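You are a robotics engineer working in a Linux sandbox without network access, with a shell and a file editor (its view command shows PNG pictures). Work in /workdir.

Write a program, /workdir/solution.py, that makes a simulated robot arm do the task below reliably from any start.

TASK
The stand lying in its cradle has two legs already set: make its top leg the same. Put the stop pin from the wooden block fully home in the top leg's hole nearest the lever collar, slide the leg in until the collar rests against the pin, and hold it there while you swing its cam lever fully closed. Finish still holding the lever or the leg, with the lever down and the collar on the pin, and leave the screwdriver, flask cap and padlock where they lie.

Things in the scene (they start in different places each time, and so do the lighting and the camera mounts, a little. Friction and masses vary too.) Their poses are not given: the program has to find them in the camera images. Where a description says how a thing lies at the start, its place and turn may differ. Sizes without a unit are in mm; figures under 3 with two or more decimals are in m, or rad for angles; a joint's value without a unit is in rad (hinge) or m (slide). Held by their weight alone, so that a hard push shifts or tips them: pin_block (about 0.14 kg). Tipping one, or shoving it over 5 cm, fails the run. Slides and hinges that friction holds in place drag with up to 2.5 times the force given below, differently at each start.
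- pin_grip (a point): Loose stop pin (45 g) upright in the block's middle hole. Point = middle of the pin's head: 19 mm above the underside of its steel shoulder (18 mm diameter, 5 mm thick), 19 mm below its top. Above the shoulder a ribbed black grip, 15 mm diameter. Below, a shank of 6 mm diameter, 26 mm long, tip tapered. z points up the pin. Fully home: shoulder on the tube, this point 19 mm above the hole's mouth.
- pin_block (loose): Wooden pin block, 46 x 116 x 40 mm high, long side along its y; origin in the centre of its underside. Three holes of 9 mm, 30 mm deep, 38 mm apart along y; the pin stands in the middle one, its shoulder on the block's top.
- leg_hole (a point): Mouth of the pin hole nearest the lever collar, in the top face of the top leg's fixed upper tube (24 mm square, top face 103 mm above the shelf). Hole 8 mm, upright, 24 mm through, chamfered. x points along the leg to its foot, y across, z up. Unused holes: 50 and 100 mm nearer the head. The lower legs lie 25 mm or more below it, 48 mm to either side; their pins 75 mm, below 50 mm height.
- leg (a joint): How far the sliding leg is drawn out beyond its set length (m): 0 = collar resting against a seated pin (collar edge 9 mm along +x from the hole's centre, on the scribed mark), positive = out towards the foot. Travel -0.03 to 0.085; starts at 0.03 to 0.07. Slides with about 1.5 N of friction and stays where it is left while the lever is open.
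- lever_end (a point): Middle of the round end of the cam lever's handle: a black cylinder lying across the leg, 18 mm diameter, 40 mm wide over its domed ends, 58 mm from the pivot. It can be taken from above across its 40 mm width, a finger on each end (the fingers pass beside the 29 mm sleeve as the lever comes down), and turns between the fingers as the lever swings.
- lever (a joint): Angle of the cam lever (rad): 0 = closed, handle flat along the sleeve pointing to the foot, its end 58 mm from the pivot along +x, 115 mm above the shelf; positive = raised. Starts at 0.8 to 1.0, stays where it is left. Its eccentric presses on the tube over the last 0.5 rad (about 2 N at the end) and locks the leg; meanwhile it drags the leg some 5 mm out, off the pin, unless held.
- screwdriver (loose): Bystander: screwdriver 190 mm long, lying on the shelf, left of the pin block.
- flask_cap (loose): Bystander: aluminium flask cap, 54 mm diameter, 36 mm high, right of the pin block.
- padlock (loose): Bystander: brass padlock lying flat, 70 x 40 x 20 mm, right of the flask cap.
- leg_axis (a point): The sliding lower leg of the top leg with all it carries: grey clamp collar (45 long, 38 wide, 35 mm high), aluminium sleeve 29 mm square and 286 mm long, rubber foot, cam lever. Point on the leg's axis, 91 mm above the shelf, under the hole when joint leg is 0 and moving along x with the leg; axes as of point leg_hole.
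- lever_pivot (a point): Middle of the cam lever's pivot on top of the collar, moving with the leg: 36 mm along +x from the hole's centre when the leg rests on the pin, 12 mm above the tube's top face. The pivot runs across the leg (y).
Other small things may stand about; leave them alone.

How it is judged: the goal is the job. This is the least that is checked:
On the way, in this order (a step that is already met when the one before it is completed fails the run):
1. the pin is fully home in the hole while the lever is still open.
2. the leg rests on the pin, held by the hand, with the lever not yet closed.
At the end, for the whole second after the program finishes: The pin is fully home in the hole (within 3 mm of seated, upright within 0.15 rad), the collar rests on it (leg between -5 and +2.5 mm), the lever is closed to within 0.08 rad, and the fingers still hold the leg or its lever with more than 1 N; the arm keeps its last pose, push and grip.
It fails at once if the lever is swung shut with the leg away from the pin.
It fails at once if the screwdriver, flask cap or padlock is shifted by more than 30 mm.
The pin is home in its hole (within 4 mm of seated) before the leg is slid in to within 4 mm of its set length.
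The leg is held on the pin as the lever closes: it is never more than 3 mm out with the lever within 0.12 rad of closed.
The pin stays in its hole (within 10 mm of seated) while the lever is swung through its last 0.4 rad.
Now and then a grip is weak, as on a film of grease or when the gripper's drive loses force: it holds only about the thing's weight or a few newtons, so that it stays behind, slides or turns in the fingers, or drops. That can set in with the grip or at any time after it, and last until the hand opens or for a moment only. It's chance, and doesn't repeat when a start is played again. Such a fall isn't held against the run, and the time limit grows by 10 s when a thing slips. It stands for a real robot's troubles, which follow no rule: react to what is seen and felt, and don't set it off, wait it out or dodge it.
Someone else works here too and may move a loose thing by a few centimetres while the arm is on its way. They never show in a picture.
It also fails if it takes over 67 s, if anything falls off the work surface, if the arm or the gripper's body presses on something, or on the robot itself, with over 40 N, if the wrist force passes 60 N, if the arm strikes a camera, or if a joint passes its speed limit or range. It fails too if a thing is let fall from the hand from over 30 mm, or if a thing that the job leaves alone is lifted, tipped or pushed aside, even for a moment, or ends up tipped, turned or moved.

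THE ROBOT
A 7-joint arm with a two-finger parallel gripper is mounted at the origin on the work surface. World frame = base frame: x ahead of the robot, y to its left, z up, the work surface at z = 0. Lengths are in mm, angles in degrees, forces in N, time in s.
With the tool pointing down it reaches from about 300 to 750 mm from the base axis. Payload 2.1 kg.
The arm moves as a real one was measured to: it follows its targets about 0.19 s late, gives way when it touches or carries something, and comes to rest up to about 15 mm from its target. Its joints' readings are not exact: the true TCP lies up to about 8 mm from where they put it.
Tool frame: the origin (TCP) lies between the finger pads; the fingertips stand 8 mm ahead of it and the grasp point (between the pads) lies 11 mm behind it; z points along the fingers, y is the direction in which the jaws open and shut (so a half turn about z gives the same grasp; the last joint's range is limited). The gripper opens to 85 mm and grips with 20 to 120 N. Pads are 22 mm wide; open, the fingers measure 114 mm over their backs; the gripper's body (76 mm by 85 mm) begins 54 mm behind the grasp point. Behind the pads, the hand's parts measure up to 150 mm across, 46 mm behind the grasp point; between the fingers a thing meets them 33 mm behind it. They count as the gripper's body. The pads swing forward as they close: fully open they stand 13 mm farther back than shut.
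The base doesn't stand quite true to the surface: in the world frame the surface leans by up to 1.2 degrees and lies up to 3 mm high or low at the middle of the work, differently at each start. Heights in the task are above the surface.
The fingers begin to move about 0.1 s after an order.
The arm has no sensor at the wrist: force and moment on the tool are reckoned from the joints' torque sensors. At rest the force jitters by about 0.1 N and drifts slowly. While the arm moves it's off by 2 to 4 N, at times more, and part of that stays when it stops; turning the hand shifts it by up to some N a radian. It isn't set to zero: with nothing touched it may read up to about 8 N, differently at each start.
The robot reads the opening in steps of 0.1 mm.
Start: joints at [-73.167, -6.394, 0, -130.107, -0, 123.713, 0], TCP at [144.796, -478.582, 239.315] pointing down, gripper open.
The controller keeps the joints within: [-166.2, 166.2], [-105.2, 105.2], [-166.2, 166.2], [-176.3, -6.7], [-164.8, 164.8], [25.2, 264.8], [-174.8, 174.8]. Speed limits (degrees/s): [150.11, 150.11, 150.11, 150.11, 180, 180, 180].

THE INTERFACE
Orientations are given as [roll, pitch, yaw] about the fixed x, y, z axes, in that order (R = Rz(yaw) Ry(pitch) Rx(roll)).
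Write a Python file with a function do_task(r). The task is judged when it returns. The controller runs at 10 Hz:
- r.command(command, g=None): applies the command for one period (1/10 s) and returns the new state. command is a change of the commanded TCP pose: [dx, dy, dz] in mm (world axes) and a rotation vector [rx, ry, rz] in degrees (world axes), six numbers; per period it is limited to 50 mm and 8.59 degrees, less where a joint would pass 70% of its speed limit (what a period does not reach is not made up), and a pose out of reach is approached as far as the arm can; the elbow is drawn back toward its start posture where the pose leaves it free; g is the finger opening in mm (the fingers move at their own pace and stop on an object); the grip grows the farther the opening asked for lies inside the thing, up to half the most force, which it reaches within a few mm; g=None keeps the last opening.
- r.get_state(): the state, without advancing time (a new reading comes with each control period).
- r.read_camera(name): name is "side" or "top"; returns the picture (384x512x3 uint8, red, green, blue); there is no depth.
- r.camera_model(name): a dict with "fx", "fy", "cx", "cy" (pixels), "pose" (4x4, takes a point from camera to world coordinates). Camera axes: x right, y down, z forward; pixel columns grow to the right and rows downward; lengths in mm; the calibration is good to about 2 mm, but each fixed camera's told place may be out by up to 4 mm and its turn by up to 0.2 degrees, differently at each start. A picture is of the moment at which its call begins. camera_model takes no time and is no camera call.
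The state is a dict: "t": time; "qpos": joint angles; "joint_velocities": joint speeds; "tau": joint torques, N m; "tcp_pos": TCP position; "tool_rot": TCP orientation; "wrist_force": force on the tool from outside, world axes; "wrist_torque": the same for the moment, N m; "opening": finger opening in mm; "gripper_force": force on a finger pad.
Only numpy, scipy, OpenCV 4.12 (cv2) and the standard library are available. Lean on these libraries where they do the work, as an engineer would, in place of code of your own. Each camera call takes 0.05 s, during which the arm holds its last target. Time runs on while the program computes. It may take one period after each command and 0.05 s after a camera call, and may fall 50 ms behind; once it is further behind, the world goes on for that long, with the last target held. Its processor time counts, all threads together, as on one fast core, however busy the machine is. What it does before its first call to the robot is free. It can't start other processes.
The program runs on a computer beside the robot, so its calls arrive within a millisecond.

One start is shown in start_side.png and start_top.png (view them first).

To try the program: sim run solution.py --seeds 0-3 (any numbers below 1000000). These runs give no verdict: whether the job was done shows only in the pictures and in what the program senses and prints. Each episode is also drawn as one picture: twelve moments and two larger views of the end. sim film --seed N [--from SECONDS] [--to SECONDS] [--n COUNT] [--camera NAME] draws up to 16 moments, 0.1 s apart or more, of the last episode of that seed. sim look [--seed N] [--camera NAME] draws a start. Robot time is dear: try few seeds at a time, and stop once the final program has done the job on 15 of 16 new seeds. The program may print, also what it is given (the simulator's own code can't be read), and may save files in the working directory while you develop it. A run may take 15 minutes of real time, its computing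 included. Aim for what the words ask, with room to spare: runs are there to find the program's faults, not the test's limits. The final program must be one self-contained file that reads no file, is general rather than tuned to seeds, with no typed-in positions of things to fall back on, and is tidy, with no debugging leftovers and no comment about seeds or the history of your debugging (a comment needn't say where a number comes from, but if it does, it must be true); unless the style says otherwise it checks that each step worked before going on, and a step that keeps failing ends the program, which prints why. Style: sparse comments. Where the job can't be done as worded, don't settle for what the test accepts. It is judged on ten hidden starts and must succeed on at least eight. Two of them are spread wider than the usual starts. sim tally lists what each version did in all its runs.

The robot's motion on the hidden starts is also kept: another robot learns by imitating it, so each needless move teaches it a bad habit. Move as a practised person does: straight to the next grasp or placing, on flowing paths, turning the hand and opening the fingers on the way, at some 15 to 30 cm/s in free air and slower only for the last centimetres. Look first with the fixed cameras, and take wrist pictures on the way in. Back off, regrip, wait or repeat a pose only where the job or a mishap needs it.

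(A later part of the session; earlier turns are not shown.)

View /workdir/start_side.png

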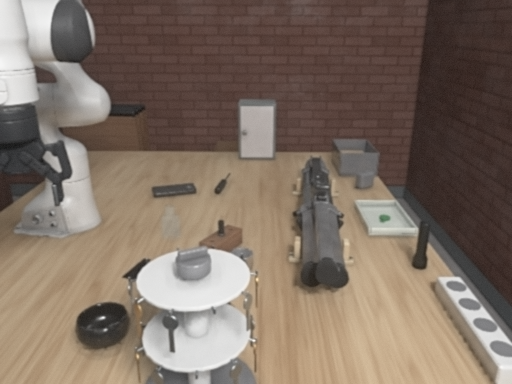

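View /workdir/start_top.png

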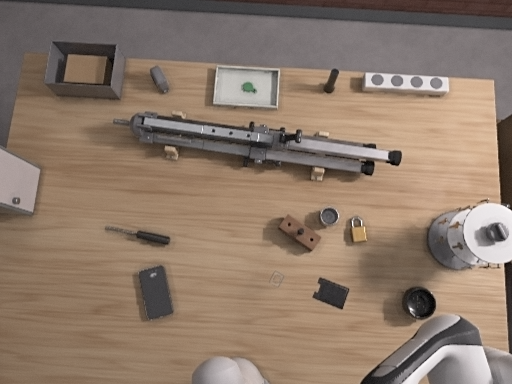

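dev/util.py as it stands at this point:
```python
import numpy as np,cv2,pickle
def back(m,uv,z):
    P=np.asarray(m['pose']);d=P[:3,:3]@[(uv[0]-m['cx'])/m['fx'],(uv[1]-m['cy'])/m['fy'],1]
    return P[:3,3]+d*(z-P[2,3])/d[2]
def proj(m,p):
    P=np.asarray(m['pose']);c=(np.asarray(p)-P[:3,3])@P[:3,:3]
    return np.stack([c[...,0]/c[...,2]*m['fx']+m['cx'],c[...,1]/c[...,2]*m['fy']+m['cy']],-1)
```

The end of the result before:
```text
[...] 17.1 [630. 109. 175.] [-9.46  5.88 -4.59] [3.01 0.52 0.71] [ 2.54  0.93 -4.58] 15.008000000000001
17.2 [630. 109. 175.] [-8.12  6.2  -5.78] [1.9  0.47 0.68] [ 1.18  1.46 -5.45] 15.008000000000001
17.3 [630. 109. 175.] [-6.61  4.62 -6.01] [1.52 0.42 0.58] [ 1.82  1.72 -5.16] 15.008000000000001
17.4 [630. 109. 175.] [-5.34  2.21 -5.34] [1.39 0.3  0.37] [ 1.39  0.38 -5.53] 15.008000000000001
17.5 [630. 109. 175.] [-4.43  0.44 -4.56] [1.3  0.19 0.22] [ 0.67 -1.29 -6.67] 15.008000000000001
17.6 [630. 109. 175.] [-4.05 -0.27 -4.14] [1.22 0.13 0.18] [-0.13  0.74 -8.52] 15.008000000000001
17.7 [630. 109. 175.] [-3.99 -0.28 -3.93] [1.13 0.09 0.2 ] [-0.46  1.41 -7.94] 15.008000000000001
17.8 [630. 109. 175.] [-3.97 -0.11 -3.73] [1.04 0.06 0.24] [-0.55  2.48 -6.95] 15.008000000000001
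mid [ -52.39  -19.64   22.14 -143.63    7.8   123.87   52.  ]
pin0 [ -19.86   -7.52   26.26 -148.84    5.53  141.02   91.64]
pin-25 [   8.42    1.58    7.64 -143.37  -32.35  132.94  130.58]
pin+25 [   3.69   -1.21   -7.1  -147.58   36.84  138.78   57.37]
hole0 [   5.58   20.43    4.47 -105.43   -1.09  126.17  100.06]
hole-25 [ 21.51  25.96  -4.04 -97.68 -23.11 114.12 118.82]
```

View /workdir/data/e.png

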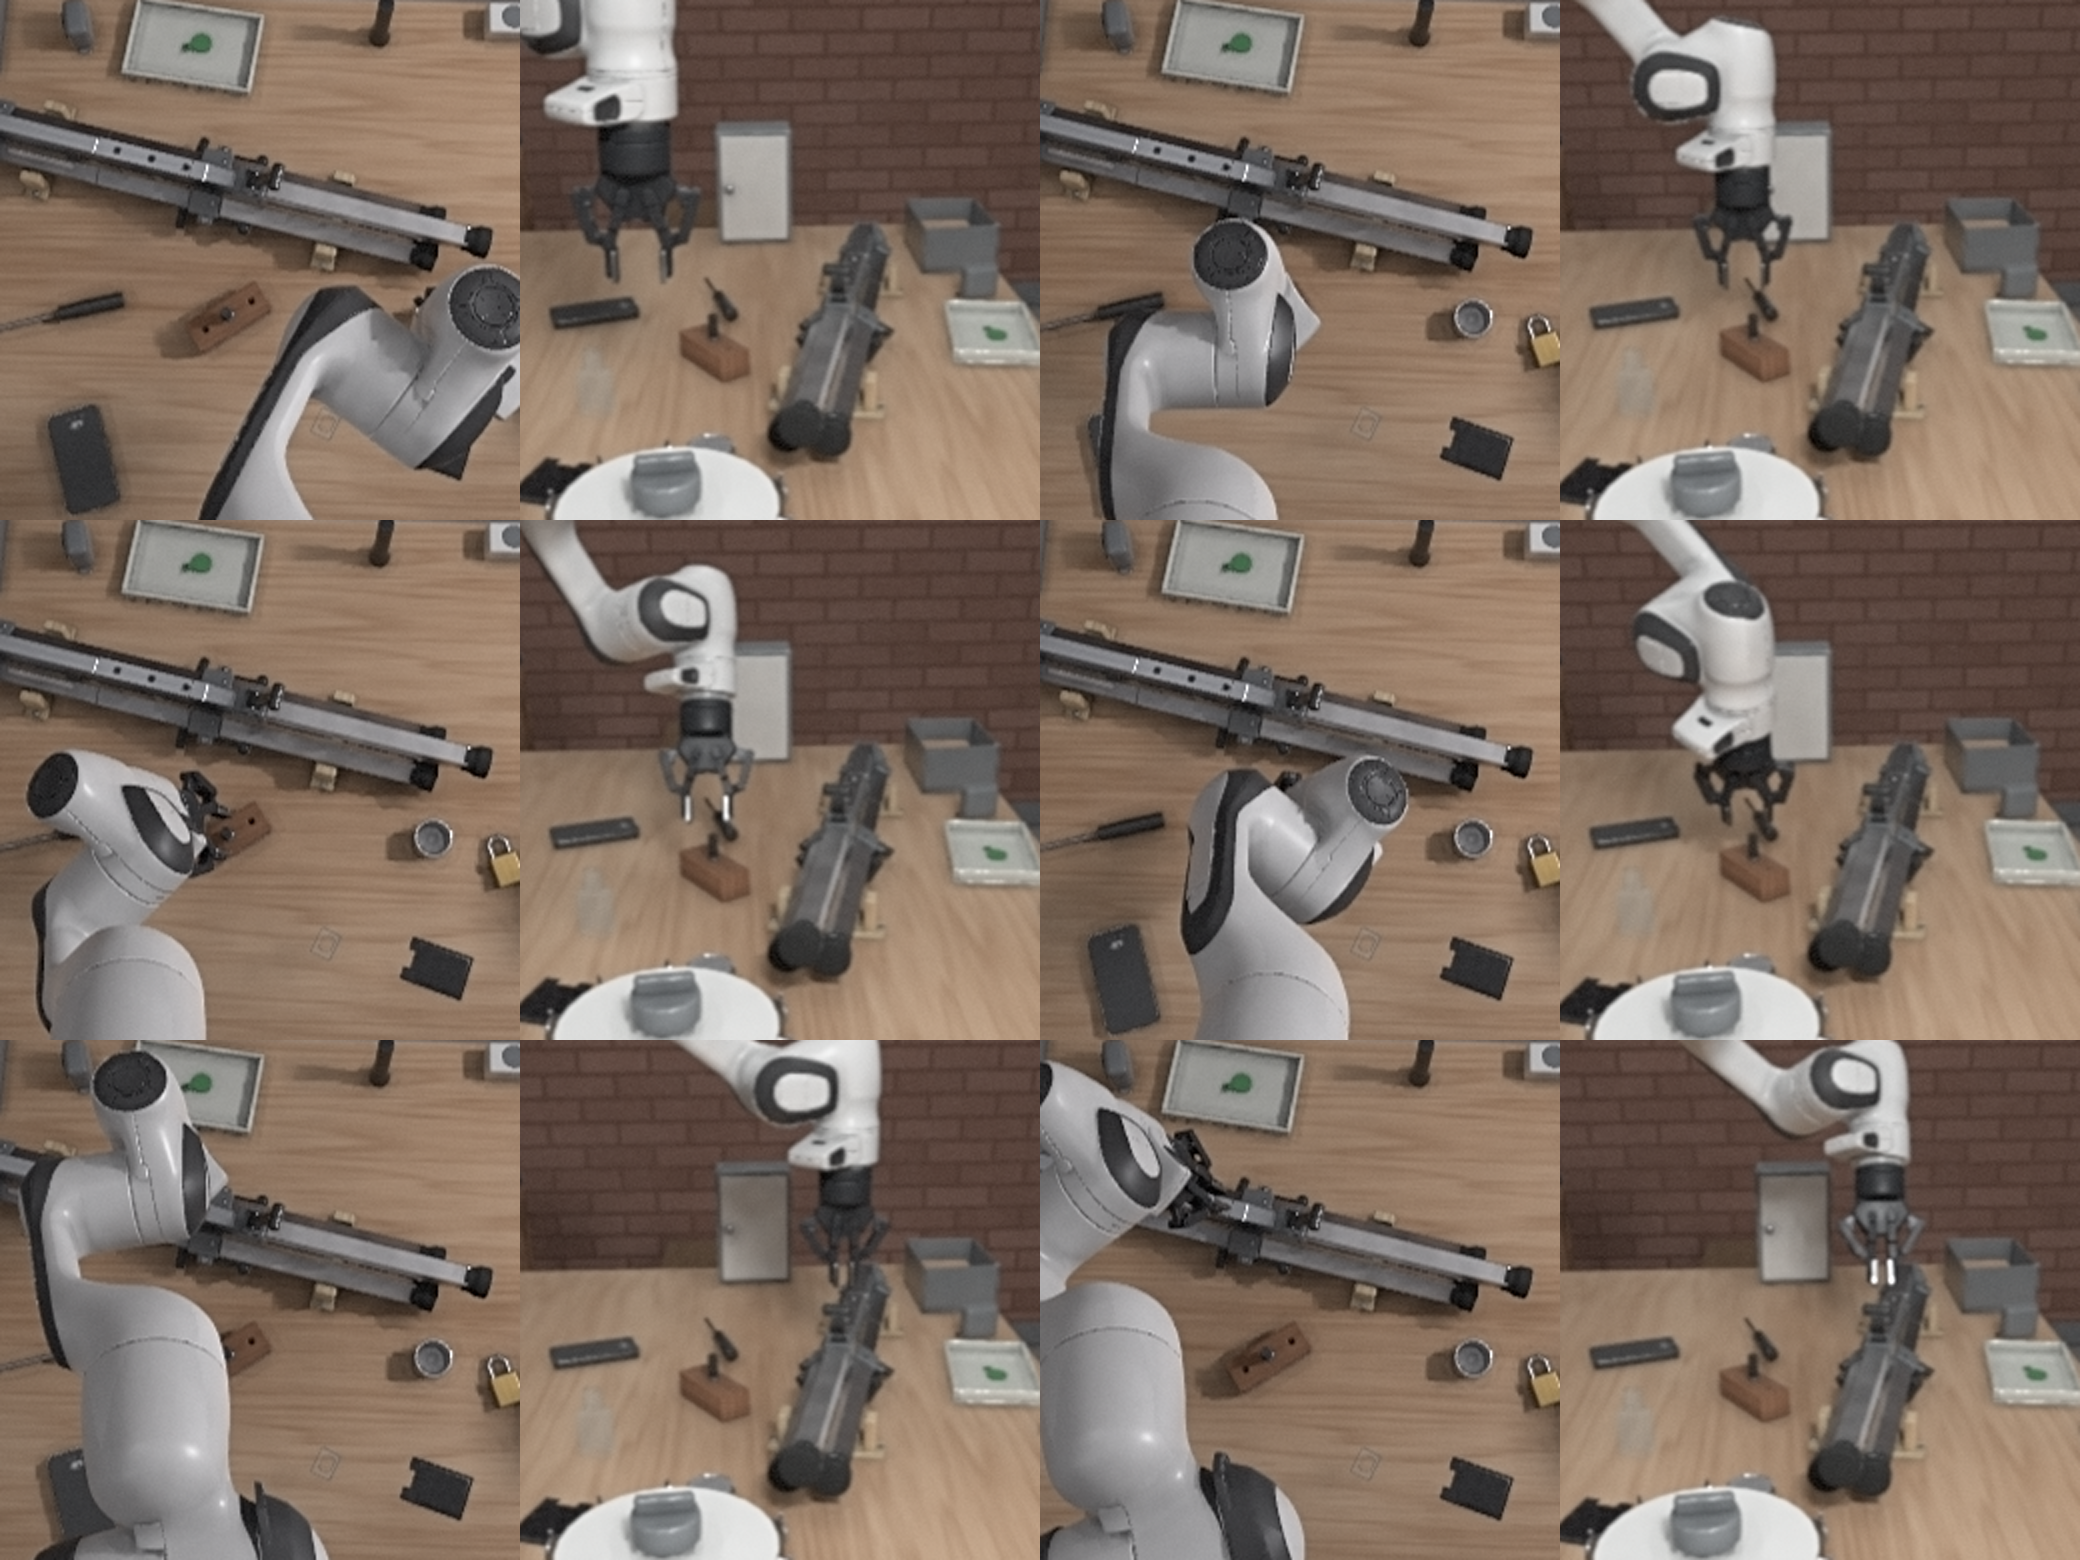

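```bash
cd /workdir; cat > dev/p1.py <<'E'
import sys;sys.path.insert(0,'dev')
from util import *
from scipy.spatial.transform import Rotation as Ro
from scipy import ndimage as ni
import time
def rect(m,img,o,u,v,a,b):
    pts=o+a[None,:,None]*u+b[:,None,None]*v
    uv=proj(m,pts).astype(np.float32)
    return cv2.remap(img.astype(np.float32),uv[...,0],uv[...,1],cv2.INTER_CUBIC,borderMode=cv2.BORDER_REPLICATE)
def data():
    out=[]
    for f in ('98a326','73b089'):
        d=pickle.load(open(f'data/g_{f}.pkl','rb')); out.append((d['top_m'],d['top'][0]))
    m=dict(out[0][0]);P=np.eye(4);P[:3,:3]=Ro.from_euler('y',-12,degrees=True).as_matrix()@np.array([[0,-1,0],[-1,0,0],[0,0,-1.]]);P[:3,3]=[290,-45,1240];m['pose']=P
    for s in range(2,26): out.append((m,cv2.imread(f'looks/top_{s}.png')[...,::-1].copy()))
    return out
if __name__=='__main__':
  rows=[];rows2=[]
  for m,img in data():
    a=np.arange(-500,550,1.5);b=np.arange(250,850,1.5)
    R=rect(m,img,np.array([0,0,103.]),np.array([0,1.,0]),np.array([1.,0,0]),a,b)
    g=cv2.GaussianBlur(R.mean(2),(0,0),1.2)
    k=cv2.getStructuringElement(cv2.MORPH_ELLIPSE,(9,9))
    cl=cv2.morphologyEx(g,cv2.MORPH_CLOSE,k); sp=(cl-g)/(cl+20)
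    sat=(R[...,0]-R[...,2])/(R.sum(2)/3+10); grey=(sat<0.15).astype(float)
    pk=(sp==ni.maximum_filter(sp,7))&(sp>.12)
    ij=np.argwhere(pk);P=np.c_[b[ij[:,0]],a[ij[:,1]]];w=sp[pk]
    D=np.linalg.norm(P[:,None]-P,axis=2);I,J=np.nonzero(abs(D-100)<5)
    S=lambda im,p:ni.map_coordinates(im,[(p[...,0]-250)/1.5,(p[...,1]+500)/1.5],order=1)
    u=(P[I]-P[J])/D[I,J][:,None]
    mid=S(sp,(P[I]+P[J])/2)
    t=np.arange(-250,380,10)
    gr=S(grey,P[I][:,None]+t[:,None]*u[:,None]).mean(1)
    n=u[:,::-1]*[-1,1]
    ring=np.array([[8,0],[-8,0],[0,7],[0,-7],[6,6],[6,-6],[-6,6],[-6,-6]])
    c=[]
    for q in (P[I],(P[I]+P[J])/2,P[J]):
        rr=np.sort(S(g,q[:,None]+ring[:,:1]*u[:,None]+ring[:,1:]*n[:,None]),1)[:,1]; c.append((rr-S(g,q))/(rr+20))
    sc=np.min(c,0).clip(0)*gr**6
    o=np.argsort(-sc);k=o[0];print(len(P),len(I),sc[o[:4]].round(2),gr[o[:4]].round(2),P[I[k]],u[k].round(2))
    U=np.r_[u[k],0];V=np.cross([0,0,1],U)
    rows.append(rect(m,img,np.r_[P[I[k]],103],U,V,np.arange(-150,460,.65),np.arange(45,-35,-.65)))
  cv2.imwrite('data/e.png',np.vstack([np.hstack(rows[i:i+2]) for i in range(0,26,2)])[...,::-1].clip(0,255))
E
python3 dev/p1.py
```

View /workdir/data/e.png

```text
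280 1050 [0.58 0.13 0.03 0.03] [1.   0.78 0.83 0.85] [632.5 109. ] [-0.22 -0.97]
295 1148 [0.41 0.09 0.03 0.02] [1.   0.78 0.81 0.85] [631.  128.5] [ 0.21 -0.98]
262 1168 [0.45 0.1  0.02 0.01] [1.   0.78 0.88 0.83] [686.5 -17. ] [-0.33 -0.94]
245 692 [0.44 0.09 0.02 0.02] [1.   0.77 0.83 0.91] [700.  119.5] [ 0.02 -1.  ]
273 824 [0.42 0.08 0.04 0.03] [1.   0.76 0.97 0.91] [593.5 134.5] [-0.17 -0.99]
246 656 [0.33 0.07 0.03 0.01] [1.   0.77 0.95 0.78] [614.5 217. ] [-0.06 -1.  ]
210 510 [0.42 0.09 0.   0.  ] [1.   0.77 0.51 0.46] [653.5  77.5] [-0.03 -1.  ]
246 792 [0.49 0.1  0.01 0.01] [1.   0.77 0.76 0.65] [640. 115.] [-0.22 -0.97]
274 876 [0.46 0.1  0.02 0.02] [1.   0.78 0.74 0.9 ] [673.  79.] [ 0.14 -0.99]
217 600 [0.38 0.08 0.01 0.01] [1.   0.78 0.98 0.74] [665.5  35.5] [ 0.02 -1.  ]
240 748 [0.44 0.09 0.01 0.01] [1.   0.76 0.74 0.7 ] [662.5 -21.5] [-0.25 -0.97]
259 706 [0.3  0.07 0.04 0.03] [1.   0.78 0.92 0.87] [596.5 -68. ] [-0.2  -0.98]
251 732 [0.37 0.08 0.05 0.03] [1.   0.78 0.93 0.85] [683.5   8.5] [-0.16 -0.99]
203 406 [0.47 0.1  0.02 0.  ] [1.   0.77 1.   0.76] [635.5  20.5] [-0.09 -1.  ]
230 614 [0.42 0.11 0.09 0.07] [1.   1.   0.78 0.98] [626.5  46. ] [ 0.12 -0.99]
224 706 [0.34 0.08 0.05 0.04] [1.   0.78 0.98 0.84] [650.5 176.5] [-0.23 -0.97]
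253 830 [0.29 0.06 0.02 0.01] [1.   0.78 0.86 0.76] [638.5  89.5] [-0.15 -0.99]
215 562 [0.23 0.05 0.   0.  ] [0.98 0.76 0.58 0.66] [586.  -93.5] [ 0.01 -1.  ]
230 694 [0.54 0.12 0.11 0.07] [1.   0.78 1.   0.93] [568.  31.] [-0.18 -0.98]
256 770 [0.44 0.09 0.01 0.01] [1.   0.76 0.75 0.83] [611.5  52. ] [-0.18 -0.98]
232 662 [0.38 0.08 0.07 0.03] [1.   0.77 0.87 0.97] [637.  113.5] [ 0.06 -1.  ]
231 710 [0.39 0.09 0.   0.  ] [0.99 0.76 0.59 0.64] [713.5  14.5] [-0.22 -0.97]
268 782 [0.34 0.07 0.03 0.02] [1.   0.78 0.96 0.91] [674.5   8.5] [ 0.01 -1.  ]
249 842 [0.44 0.1  0.04 0.03] [1.   0.78 0.98 0.88] [634.  16.] [-0.33 -0.95]
258 956 [0.49 0.1  0.02 0.01] [1.   0.77 0.83 0.85] [650.5 142. ] [ 0.09 -1.  ]
175 366 [0.34 0.07 0.02 0.01] [1.   0.76 0.95 0.79] [581.5 -74. ] [-0.08 -1.  ]
[ WARN:0@1.400] global loadsave.cpp:1063 imwrite_ Unsupported depth image for selected encoder is fallbacked to CV_8U.
```

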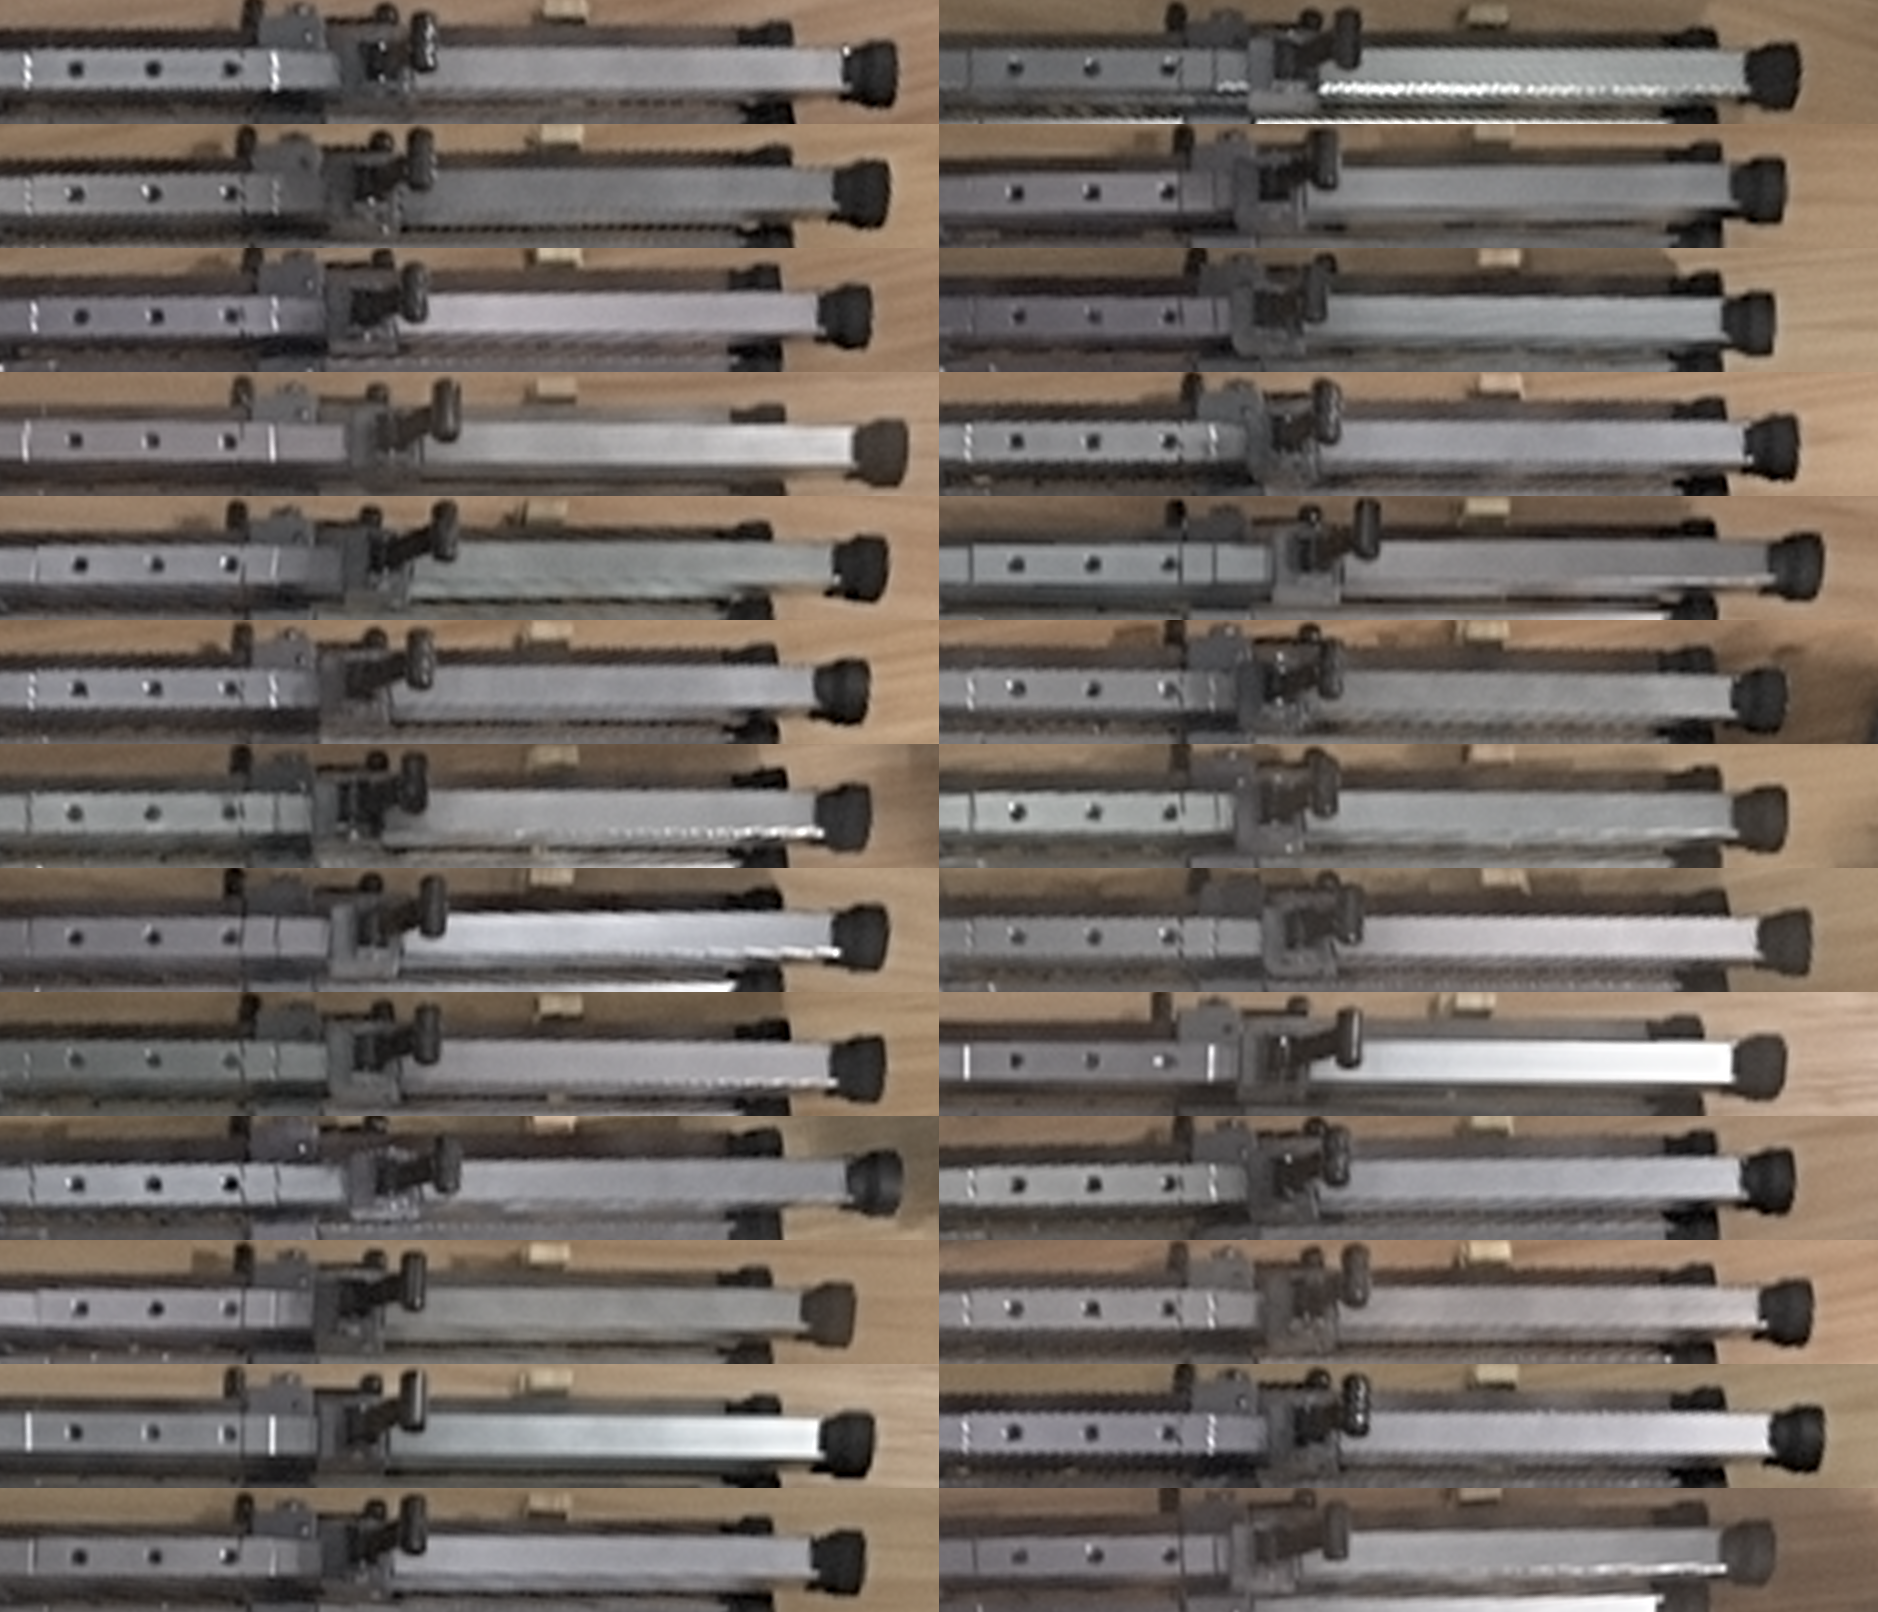

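```bash
cd /workdir; cat > dev/p2.py <<'E'
from p1 import *
log,pics,tm,sm=pickle.load(open('data/exp1.pkl','rb'))
rows=[];r2=[]
for n,s,t,sd in pics[1:]:
    R=Ro.from_euler('xyz',s['tool_rot'],degrees=True).as_matrix()
    im=rect(sm,sd,s['tcp_pos'],R[:,1],R[:,2],np.arange(-80,80,.25),np.arange(-130,70,.25)).clip(0,255).astype(np.uint8)
    for k in range(0,640,40):
        for j in range(0,800,40): cv2.circle(im,(k,j),2 if (k!=320 and j!=520) else 3,(0,255,0) if (k!=320 and j!=520) else (255,0,0),-1)
    rows.append(im)
    c=s['tcp_pos']-R[:,2]*345
    im=rect(tm,t,c,R[:,1],R[:,0],np.arange(-60,60,.375),np.arange(-60,60,.375)).clip(0,255).astype(np.uint8);cv2.circle(im,(160,160),2,(255,0,0),-1);r2.append(im)
cv2.imwrite('data/e.png',np.vstack([np.hstack(rows[:3]),np.hstack(rows[3:]),np.hstack(r2)])[...,::-1])
E
python3 dev/p2.py
```

View /workdir/data/e.png

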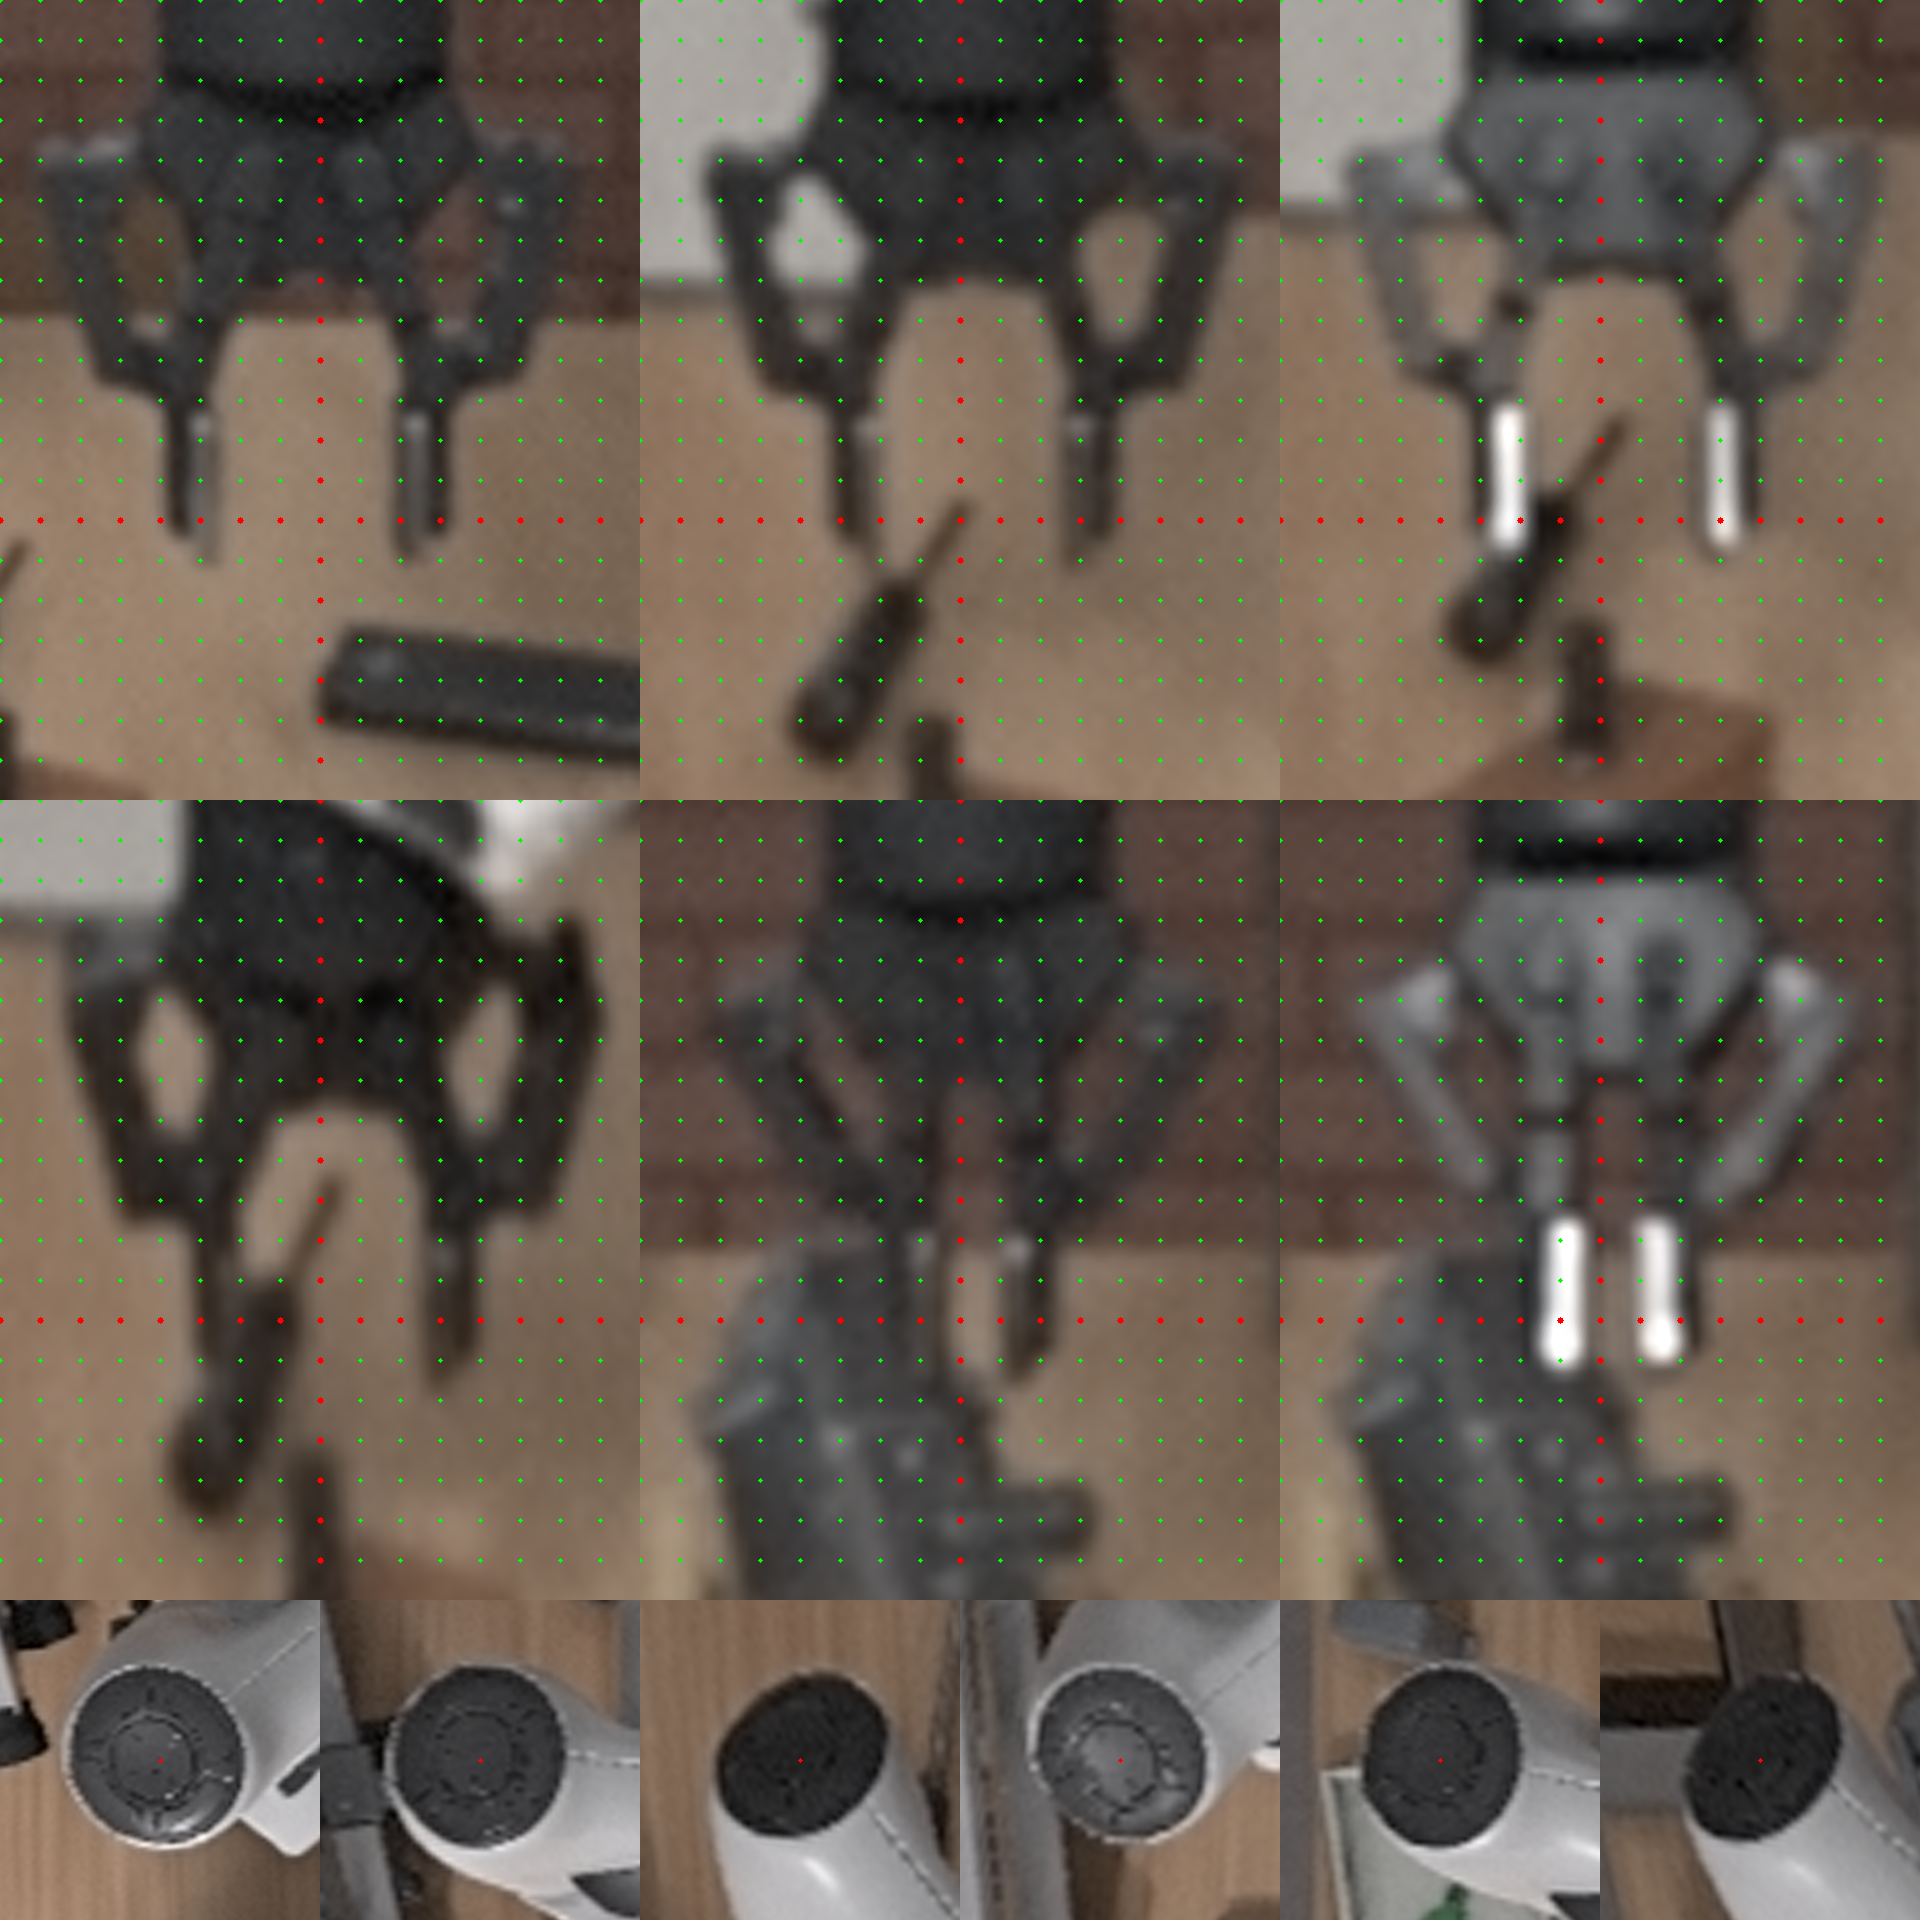

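```bash
cd /workdir; cat > dev/vision.py <<'E'
"""Set the stand's top leg: stop pin in, leg slid onto the pin, cam lever closed."""
import itertools

import cv2
import numpy as np
from scipy import ndimage
from scipy.interpolate import BSpline
from scipy.spatial.transform import Rotation

EX, EY, UP = np.eye(3)
BLOCK_TOP, TUBE_TOP, LEG_AXIS, PIVOT_Z = 40.0, 103.0, 91.0, 115.0
PIVOT_X, LEVER_LENGTH, LEVER_START = 36.0, 58.0, 0.9
FOOT_END = 372.0     # from the hole, with the leg at its set length
PIN_HEAD, PIN_SHANK = 38.0, 26.0


class Failure(Exception):
    pass


def unit(v):
    return v / np.linalg.norm(v)


def flat(v):
    return v * [1, 1, 0]


def heading(angle):
    return np.array([np.cos(angle), np.sin(angle), 0.0])


# ---------------------------------------------------------------- vision

class Camera:
    def __init__(self, r, name):
        self.r, self.name = r, name
        model = r.camera_model(name)
        pose = np.asarray(model["pose"], float)
        self.rot, self.pos = pose[:3, :3], pose[:3, 3]
        self.f = np.array([model["fx"], model["fy"]])
        self.c = np.array([model["cx"], model["cy"]])

    def read(self):
        return np.asarray(self.r.read_camera(self.name), np.float32)

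    def project(self, points):
        local = (points - self.pos) @ self.rot
        return local[..., :2] / local[..., 2:] * self.f + self.c

    def sample(self, image, points):
        uv = self.project(points).astype(np.float32).reshape(-1, points.shape[-2], 2)
        values = cv2.remap(image, uv, None, cv2.INTER_CUBIC, borderMode=cv2.BORDER_REPLICATE)
        return values.reshape(points.shape[:-1] + image.shape[2:])

    def patch(self, image, origin, u, us, v, vs):
        """The image as it falls on a plane: rows along u, columns along v."""
        return self.sample(image, origin + us[:, None, None] * u + vs[:, None] * v)

    def onto(self, point, z):
        """The point at height z that lies on the same ray."""
        return self.pos + (point - self.pos) * (z - self.pos[2]) / (point[2] - self.pos[2])

    def facing(self, point):
        """Level directions at a point: to the right in the picture, and away from the camera."""
        away = unit(flat(point - self.pos))
        return np.cross(away, UP), away


def brightness(image):
    return image.mean(-1)


def warmth(image):
    """High on wood, lit or shaded, and near zero on metal and black plastic."""
    return (image[..., 0] - image[..., 2]) / (brightness(image) + 10)


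def redness(image):
    return (image[..., 0] - image[..., 1]) / (brightness(image) + 10)


def peak(values, *axes):
    """Coordinates of an array's maximum, interpolated between the samples."""
    index = np.unravel_index(np.argmax(values), values.shape)
    found = []
    for k, axis in enumerate(axes):
        line, i = values[index[:k] + (slice(None),) + index[k + 1:]], index[k]
        fraction = 0.0
        if 0 < i < len(line) - 1:
            fraction = 0.5 * (line[i + 1] - line[i - 1]) / (2 * line[i] - line[i - 1] - line[i + 1] + 1e-9)
        found.append(axis[i] + fraction * (axis[1] - axis[0]))
    return found


def hole_pairs(cam, grey, centre, reach, spacing):
    """All ordered pairs of small dark spots a given distance apart, level with centre."""
    xs, ys = (np.arange(-half, half, 1.5) for half in reach)
    plane = cv2.GaussianBlur(cam.patch(grey, centre, EX, xs, EY, ys), (0, 0), 1.2)
    filled = cv2.morphologyEx(plane, cv2.MORPH_CLOSE, cv2.getStructuringElement(cv2.MORPH_ELLIPSE, (9, 9)))
    depth = (filled - plane) / (filled + 20)
    i, j = np.nonzero((depth == cv2.dilate(depth, np.ones((7, 7)))) & (depth > 0.1))
    spots = centre + xs[i, None] * EX + ys[j, None] * EY
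    a, b = np.nonzero(abs(np.linalg.norm(spots[:, None] - spots, axis=2) - spacing) < 4.5)
    return spots[a], spots[b]


def hole_contrast(cam, grey, points):
    ring = np.array([8 * heading(a) for a in np.arange(8) * np.pi / 4])
    values = cam.sample(grey, points[:, None] + np.vstack([np.zeros(3), ring]))
    rim = np.sort(values[:, 1:], axis=1)[:, 1]
    return np.clip((rim - values[:, 0]) / (rim + 20), 0, None)


def hole_centre(cam, grey, point):
    steps = np.arange(-8, 8.1, 0.5)
    grid = np.stack(np.meshgrid(steps, steps, [0.0], indexing="ij"), -1)[:, :, 0]
    radius = np.linalg.norm(grid, axis=2)
    for _ in range(3):
        values = cam.sample(grey, point + grid)
        weight = np.clip(0.92 * np.median(values[(radius > 6.5) & (radius < 8)]) - values, 0, None) * (radius < 6.5)
        point = point + np.tensordot(weight, grid) / (weight.sum() + 1e-6)
    return point


class Stand:
    """The top leg as the top camera sees it: pin hole, axes, how far it is out, lever end."""

    def __init__(self, cam, image):
        grey, warm = brightness(image), warmth(image)
        near, far = hole_pairs(cam, grey, np.array([550, 0, TUBE_TOP]), (330, 520), 100)
        if not len(near):
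            raise Failure("the stand is not in sight")
        line = near[:, None] + np.arange(-2.5, 3.8, 0.1)[:, None] * (near - far)[:, None]
        metal = (cam.sample(warm, line) < 0.17).mean(1)
        holes = np.array([near, (near + far) / 2, far])
        score = np.sort([hole_contrast(cam, grey, h) for h in holes], axis=0)[:2].mean(0) * metal ** 6
        if score.max() < 0.1:
            raise Failure("the top leg's holes are not in sight")
        holes = np.array([hole_centre(cam, grey, h) for h in holes[:, score.argmax()]])
        middle = holes.mean(0)
        self.along = unit(holes[0] - holes[2])
        foot = self.find_foot(cam, image, middle)
        self.along = unit(flat(foot - middle))
        self.across = np.cross(UP, self.along)
        self.hole = middle + 50 * self.along
        self.out = (foot - self.hole) @ self.along - FOOT_END
        if not 10 < self.out < 100:
            raise Failure("the top leg's foot is not where it can be")
        self.lever = self.find_lever(cam, grey)

    def find_foot(self, cam, image, middle):
        """Middle of the rubber foot's end face."""
        origin, across = flat(middle) + LEG_AXIS * UP, np.cross(UP, self.along)
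        xs, ys = np.arange(400, 545.0), np.arange(-50, 51.0)
        grey = cam.patch(brightness(image), origin, self.along, xs, across, ys)
        warm = cam.patch(warmth(image), origin, self.along, xs, across, ys)
        rise = ndimage.gaussian_filter1d(warm[:, abs(ys) < 9].mean(1), 2, order=1)
        rough, = peak(rise, xs)
        rise = ndimage.gaussian_filter1d(grey[:, abs(ys) < 9].mean(1), 1.5, order=1)
        x, = peak(rise * (abs(xs - rough) < 6), xs)
        slope = ndimage.gaussian_filter1d(np.log(grey[abs(xs - x + 11) < 5].mean(0) + 20), 1.5, order=1)
        left, = peak(-slope * (abs(ys + 21) < 12), ys)
        right, = peak(slope * (abs(ys - 21) < 12), ys)
        return origin + x * self.along + (left + right) / 2 * across

    def find_lever(self, cam, grey):
        """The lever's end: of all its possible angles, the one that shows a dark bar."""
        angles = np.arange(0.68, 1.13, 0.02)
        ends = np.array([self.point(self.out + PIVOT_X + LEVER_LENGTH * np.cos(a), PIVOT_Z + LEVER_LENGTH * np.sin(a))
                         for a in angles])
        bar = ends[:, None] + np.arange(-15, 16, 2.0)[:, None] * self.across
        inside, beyond = (np.log(cam.sample(grey, bar + x * self.along) + 20).mean(1) for x in (6.5, 11.5))
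        self.angle, = peak(beyond - inside, angles)
        return ends[np.argmin(abs(angles - self.angle))]

    def point(self, x, z):
        return flat(self.hole) + x * self.along + z * UP


def find_block(cam, image, centre=(480, 0), reach=(280, 420)):
    """Mouth of the block's middle hole and the block's long axis, or None."""
    grey, red = brightness(image), redness(image)
    a, b = hole_pairs(cam, grey, np.array([centre[0], centre[1], BLOCK_TOP]), reach, 76)
    if not len(a):
        return None
    axis = (a - b) / 76

    def tint(spots):
        x, y = np.transpose(spots)
        return cam.sample(red, ((a + b) / 2)[:, None] + x[:, None] * axis[:, None] + y[:, None] * np.cross(UP, axis)[:, None])

    inside = np.percentile(tint(list(itertools.product((-50, -25, 25, 50), (-15, 15)))), 20, axis=1)
    around = np.median(tint(list(itertools.product((-80, -30, 30, 80), (-45, 45)))), axis=1)
    score = np.minimum(hole_contrast(cam, grey, a), hole_contrast(cam, grey, b)) * (inside > max(0.25, 0) ) * (inside > around + 0.04)
    best = score.argmax()
    if score[best] < 0.15:
        return None
    a, b = hole_centre(cam, grey, a[best]), hole_centre(cam, grey, b[best])
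    return (a + b) / 2, unit(a - b)


def box(xs, ys, zs):
    return np.array(list(itertools.product(xs, ys, zs)), float)


def cylinder(radius, z0, z1):
    return np.array([radius * heading(a) + z * UP for a in np.arange(16) * np.pi / 8 for z in (z0, z1)])


def fingertip(opening):
    """How far the fingertips stand ahead of the TCP."""
    return 8 - 57 * (1 - np.sqrt(1 - ((opening / 2 - 5) / 57) ** 2))


def finger_solids(opening):
    """The fingers as convex pieces in the tool frame."""
    h, tip = opening / 2, fingertip(opening)
    one = [box((-11, 11), (h, h + 7.5), (tip - 37, tip)),
           box((-7, 7), (h + 7, h + 13), (tip - 46, tip - 5)),
           box((-13, 13), (h + 1, h + 29), (tip - 53, tip - 46)),
           np.vstack([box((-13, 13), (h + 20, h + 31), [tip - 50]), box((-13, 13), (55, 67), [-92])]),
           np.vstack([box((-19, 19), (h + 1, h + 13), [tip - 51]), box((-19, 19), (7, 19), [-100])])]
    return one + [solid * [1, -1, 1] for solid in one] + [box((-30, 30), (-28, 28), (-120, -72))]


def match_outline(cam, feature, solids, anchor, window, reach):
    """Shift (right, up) of the solids' outline that best fits the feature image, and how well it fits.

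    Only the window (half width, bottom, top) about the anchor is compared.
    """
    right, _ = cam.facing(anchor)
    zs, xs = np.arange(window[1], window[2] + 1.0), np.arange(-window[0], window[0] + 1.0)
    normal = np.cross(right, UP)
    mask = np.zeros((4 * len(zs), 4 * len(xs)), np.uint8)
    for solid in solids:
        rays = solid - cam.pos
        on_plane = cam.pos - anchor + rays * ((anchor - cam.pos) @ normal / (rays @ normal))[:, None]
        cells = 4 * np.c_[on_plane @ right - xs[0], on_plane[:, 2] - zs[0]] + 1.5
        cv2.fillConvexPoly(mask, cv2.convexHull(np.round(cells).astype(np.int32)), 255)
    mask = cv2.resize(mask, (len(xs), len(zs)), interpolation=cv2.INTER_AREA).astype(np.float32) / 255
    template = cv2.GaussianBlur(mask, (0, 0), 1.5) - cv2.GaussianBlur(mask, (0, 0), 3.5)
    dx, dz = (np.arange(-n, n + 1.0) for n in reach)
    seen = cam.patch(feature, anchor, UP, np.arange(zs[0] + dz[0], zs[-1] + dz[-1] + 1),
                     right, np.arange(xs[0] + dx[0], xs[-1] + dx[-1] + 1))
    fit = cv2.matchTemplate(seen, template - template.mean(), cv2.TM_CCORR) / (template * mask).sum()
    z, x = peak(fit, dz, dx)
    return x * right + z * UP, fit.max()


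PIN_SOLIDS = [cylinder(7.5, 5, PIN_HEAD), cylinder(9, 0, 5)]


def see_pin(cam, warm, seat, reach=(14, 14)):
    return match_outline(cam, -warm, [seat + s for s in PIN_SOLIDS], seat, (18, -14, 50), reach)


def see_hand(cam, warm, empty, pos, rot, opening):
    solids = [pos + rot.apply(s) for s in finger_solids(opening)]
    return match_outline(cam, empty - warm, solids, pos, (72, -24, 65), (18, 18))
E
cat > dev/t1.py <<'E'
from p1 import *
from vision import *
np.set_printoptions(precision=2,suppress=True,linewidth=200)
class FR:
    def __init__(s,m): s.m=m
    def camera_model(s,n): return s.m
if __name__=='__main__':
  for m,img in data():
    c=Camera(FR(m),'top');img=img.astype(np.float32);t=time.process_time()
    s=Stand(c,img);t1=time.process_time();b=find_block(c,img);t2=time.process_time()
    red=redness(img)
    print(s.hole,s.along[:2],'out %.1f ang %.2f'%(s.out,s.angle),b and b[0],b and 'd %.0f al %.0f'%((b[0]-s.hole)@s.across,(b[0]-s.hole)@s.along),'%.2f %.2f'%(t1-t,t2-t1), c.sample(red,b[0]+np.array([[25],[-25]])*b[1]),np.median(red[150:300,100:400]))
  log,pics,tm,sm=pickle.load(open('data/exp1.pkl','rb'))
  c=Camera(FR(sm),'side');E=warmth(pics[0][3].astype(np.float32));b=find_block(Camera(FR(tm),'top'),pics[0][2].astype(np.float32))
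  for n,s,t,sd in pics:
    w=warmth(sd.astype(np.float32))
    print(n,see_pin(c,w,b[0]),see_hand(c,w,E,s['tcp_pos'],Ro.from_euler('xyz',s['tool_rot'],degrees=True),s['opening']))
E
python3 dev/t1.py
```

```text
[632.75 109.41 103.  ] [-0.22 -0.97] out 63.6 ang 1.12 [434.82  46.86  40.  ] d -179 al 105 0.07 0.04 [0.35 0.31] 0.19273743
[630.63 129.3  103.  ] [ 0.21 -0.98] out 41.6 ang 0.90 [469.56 -71.96  40.  ] d -199 al 164 0.06 0.03 [0.29 0.32] 0.18093386
[686.22 -17.24 103.  ] [-0.32 -0.95] out 58.6 ang 1.07 [ 472.71 -146.08   40.  ] d -161 al 191 0.05 0.03 [0.31 0.35] 0.2
Traceback (most recent call last):
  File "/workdir/dev/t1.py", line 12, in <module>
    print(s.hole,s.along[:2],'out %.1f ang %.2f'%(s.out,s.angle),b and b[0],b and 'd %.0f al %.0f'%((b[0]-s.hole)@s.across,(b[0]-s.hole)@s.along),'%.2f %.2f'%(t1-t,t2-t1), c.sample(red,b[0]+np.array([[25],[-25]])*b[1]),np.median(red[150:300,100:400]))
                                                                                                                                                                                         ~^^^
TypeError: 'NoneType' object is not subscriptable
```

```bash
cd /workdir; sed -i 's/(inside > max(0.25, 0) ) \* (inside > around + 0.04)/(inside > 0.15) * (inside > around + 0.04)/' dev/vision.py; python3 dev/t1.py
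```

```text
[632.75 109.41 103.  ] [-0.22 -0.97] out 63.6 ang 1.12 [434.82  46.86  40.  ] d -179 al 105 0.07 0.03 [0.35 0.31] 0.19273743
[630.63 129.3  103.  ] [ 0.21 -0.98] out 41.6 ang 0.90 [469.56 -71.96  40.  ] d -199 al 164 0.06 0.03 [0.29 0.32] 0.18093386
[686.22 -17.24 103.  ] [-0.32 -0.95] out 58.6 ang 1.07 [ 472.71 -146.08   40.  ] d -161 al 191 0.05 0.03 [0.31 0.35] 0.2
[700.74 119.29 103.  ] [ 0.03 -1.  ] out 30.6 ang 0.92 [509.29   9.91  40.  ] d -195 al 104 0.05 0.03 [0.22 0.24] 0.16375545
[594.08 132.47 103.  ] [-0.16 -0.99] out 44.5 ang 0.96 [423.19 -89.44  40.  ] d -132 al 247 0.05 0.03 [0.25 0.27] 0.18027298
[614.51 215.7  103.  ] [-0.06 -1.  ] out 21.5 ang 0.76 [448.9 -81.7  40. ] d -146 al 307 0.05 0.03 [0.23 0.25] 0.15354331
[653.42  78.14 103.  ] [-0.04 -1.  ] out 71.6 ang 0.98 [517.7   53.73  40.  ] d -135 al 30 0.05 0.03 [0.24 0.25] 0.1760391
[639.67 114.74 103.  ] [-0.23 -0.97] out 38.4 ang 1.10 [482.2   63.12  40.  ] d -142 al 86 0.05 0.03 [0.28 0.26] 0.19058824
Traceback (most recent call last):
  File "/workdir/dev/t1.py", line 12, in <module>
    print(s.hole,s.along[:2],'out %.1f ang %.2f'%(s.out,s.angle),b and b[0],b and 'd %.0f al %.0f'%((b[0]-s.hole)@s.across,(b[0]-s.hole)@s.along),'%.2f %.2f'%(t1-t,t2-t1), c.sample(red,b[0]+np.array([[25],[-25]])*b[1]),np.median(red[150:300,100:400]))
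                                                                                                                                                                                         ~^^^
TypeError: 'NoneType' object is not subscriptable
```

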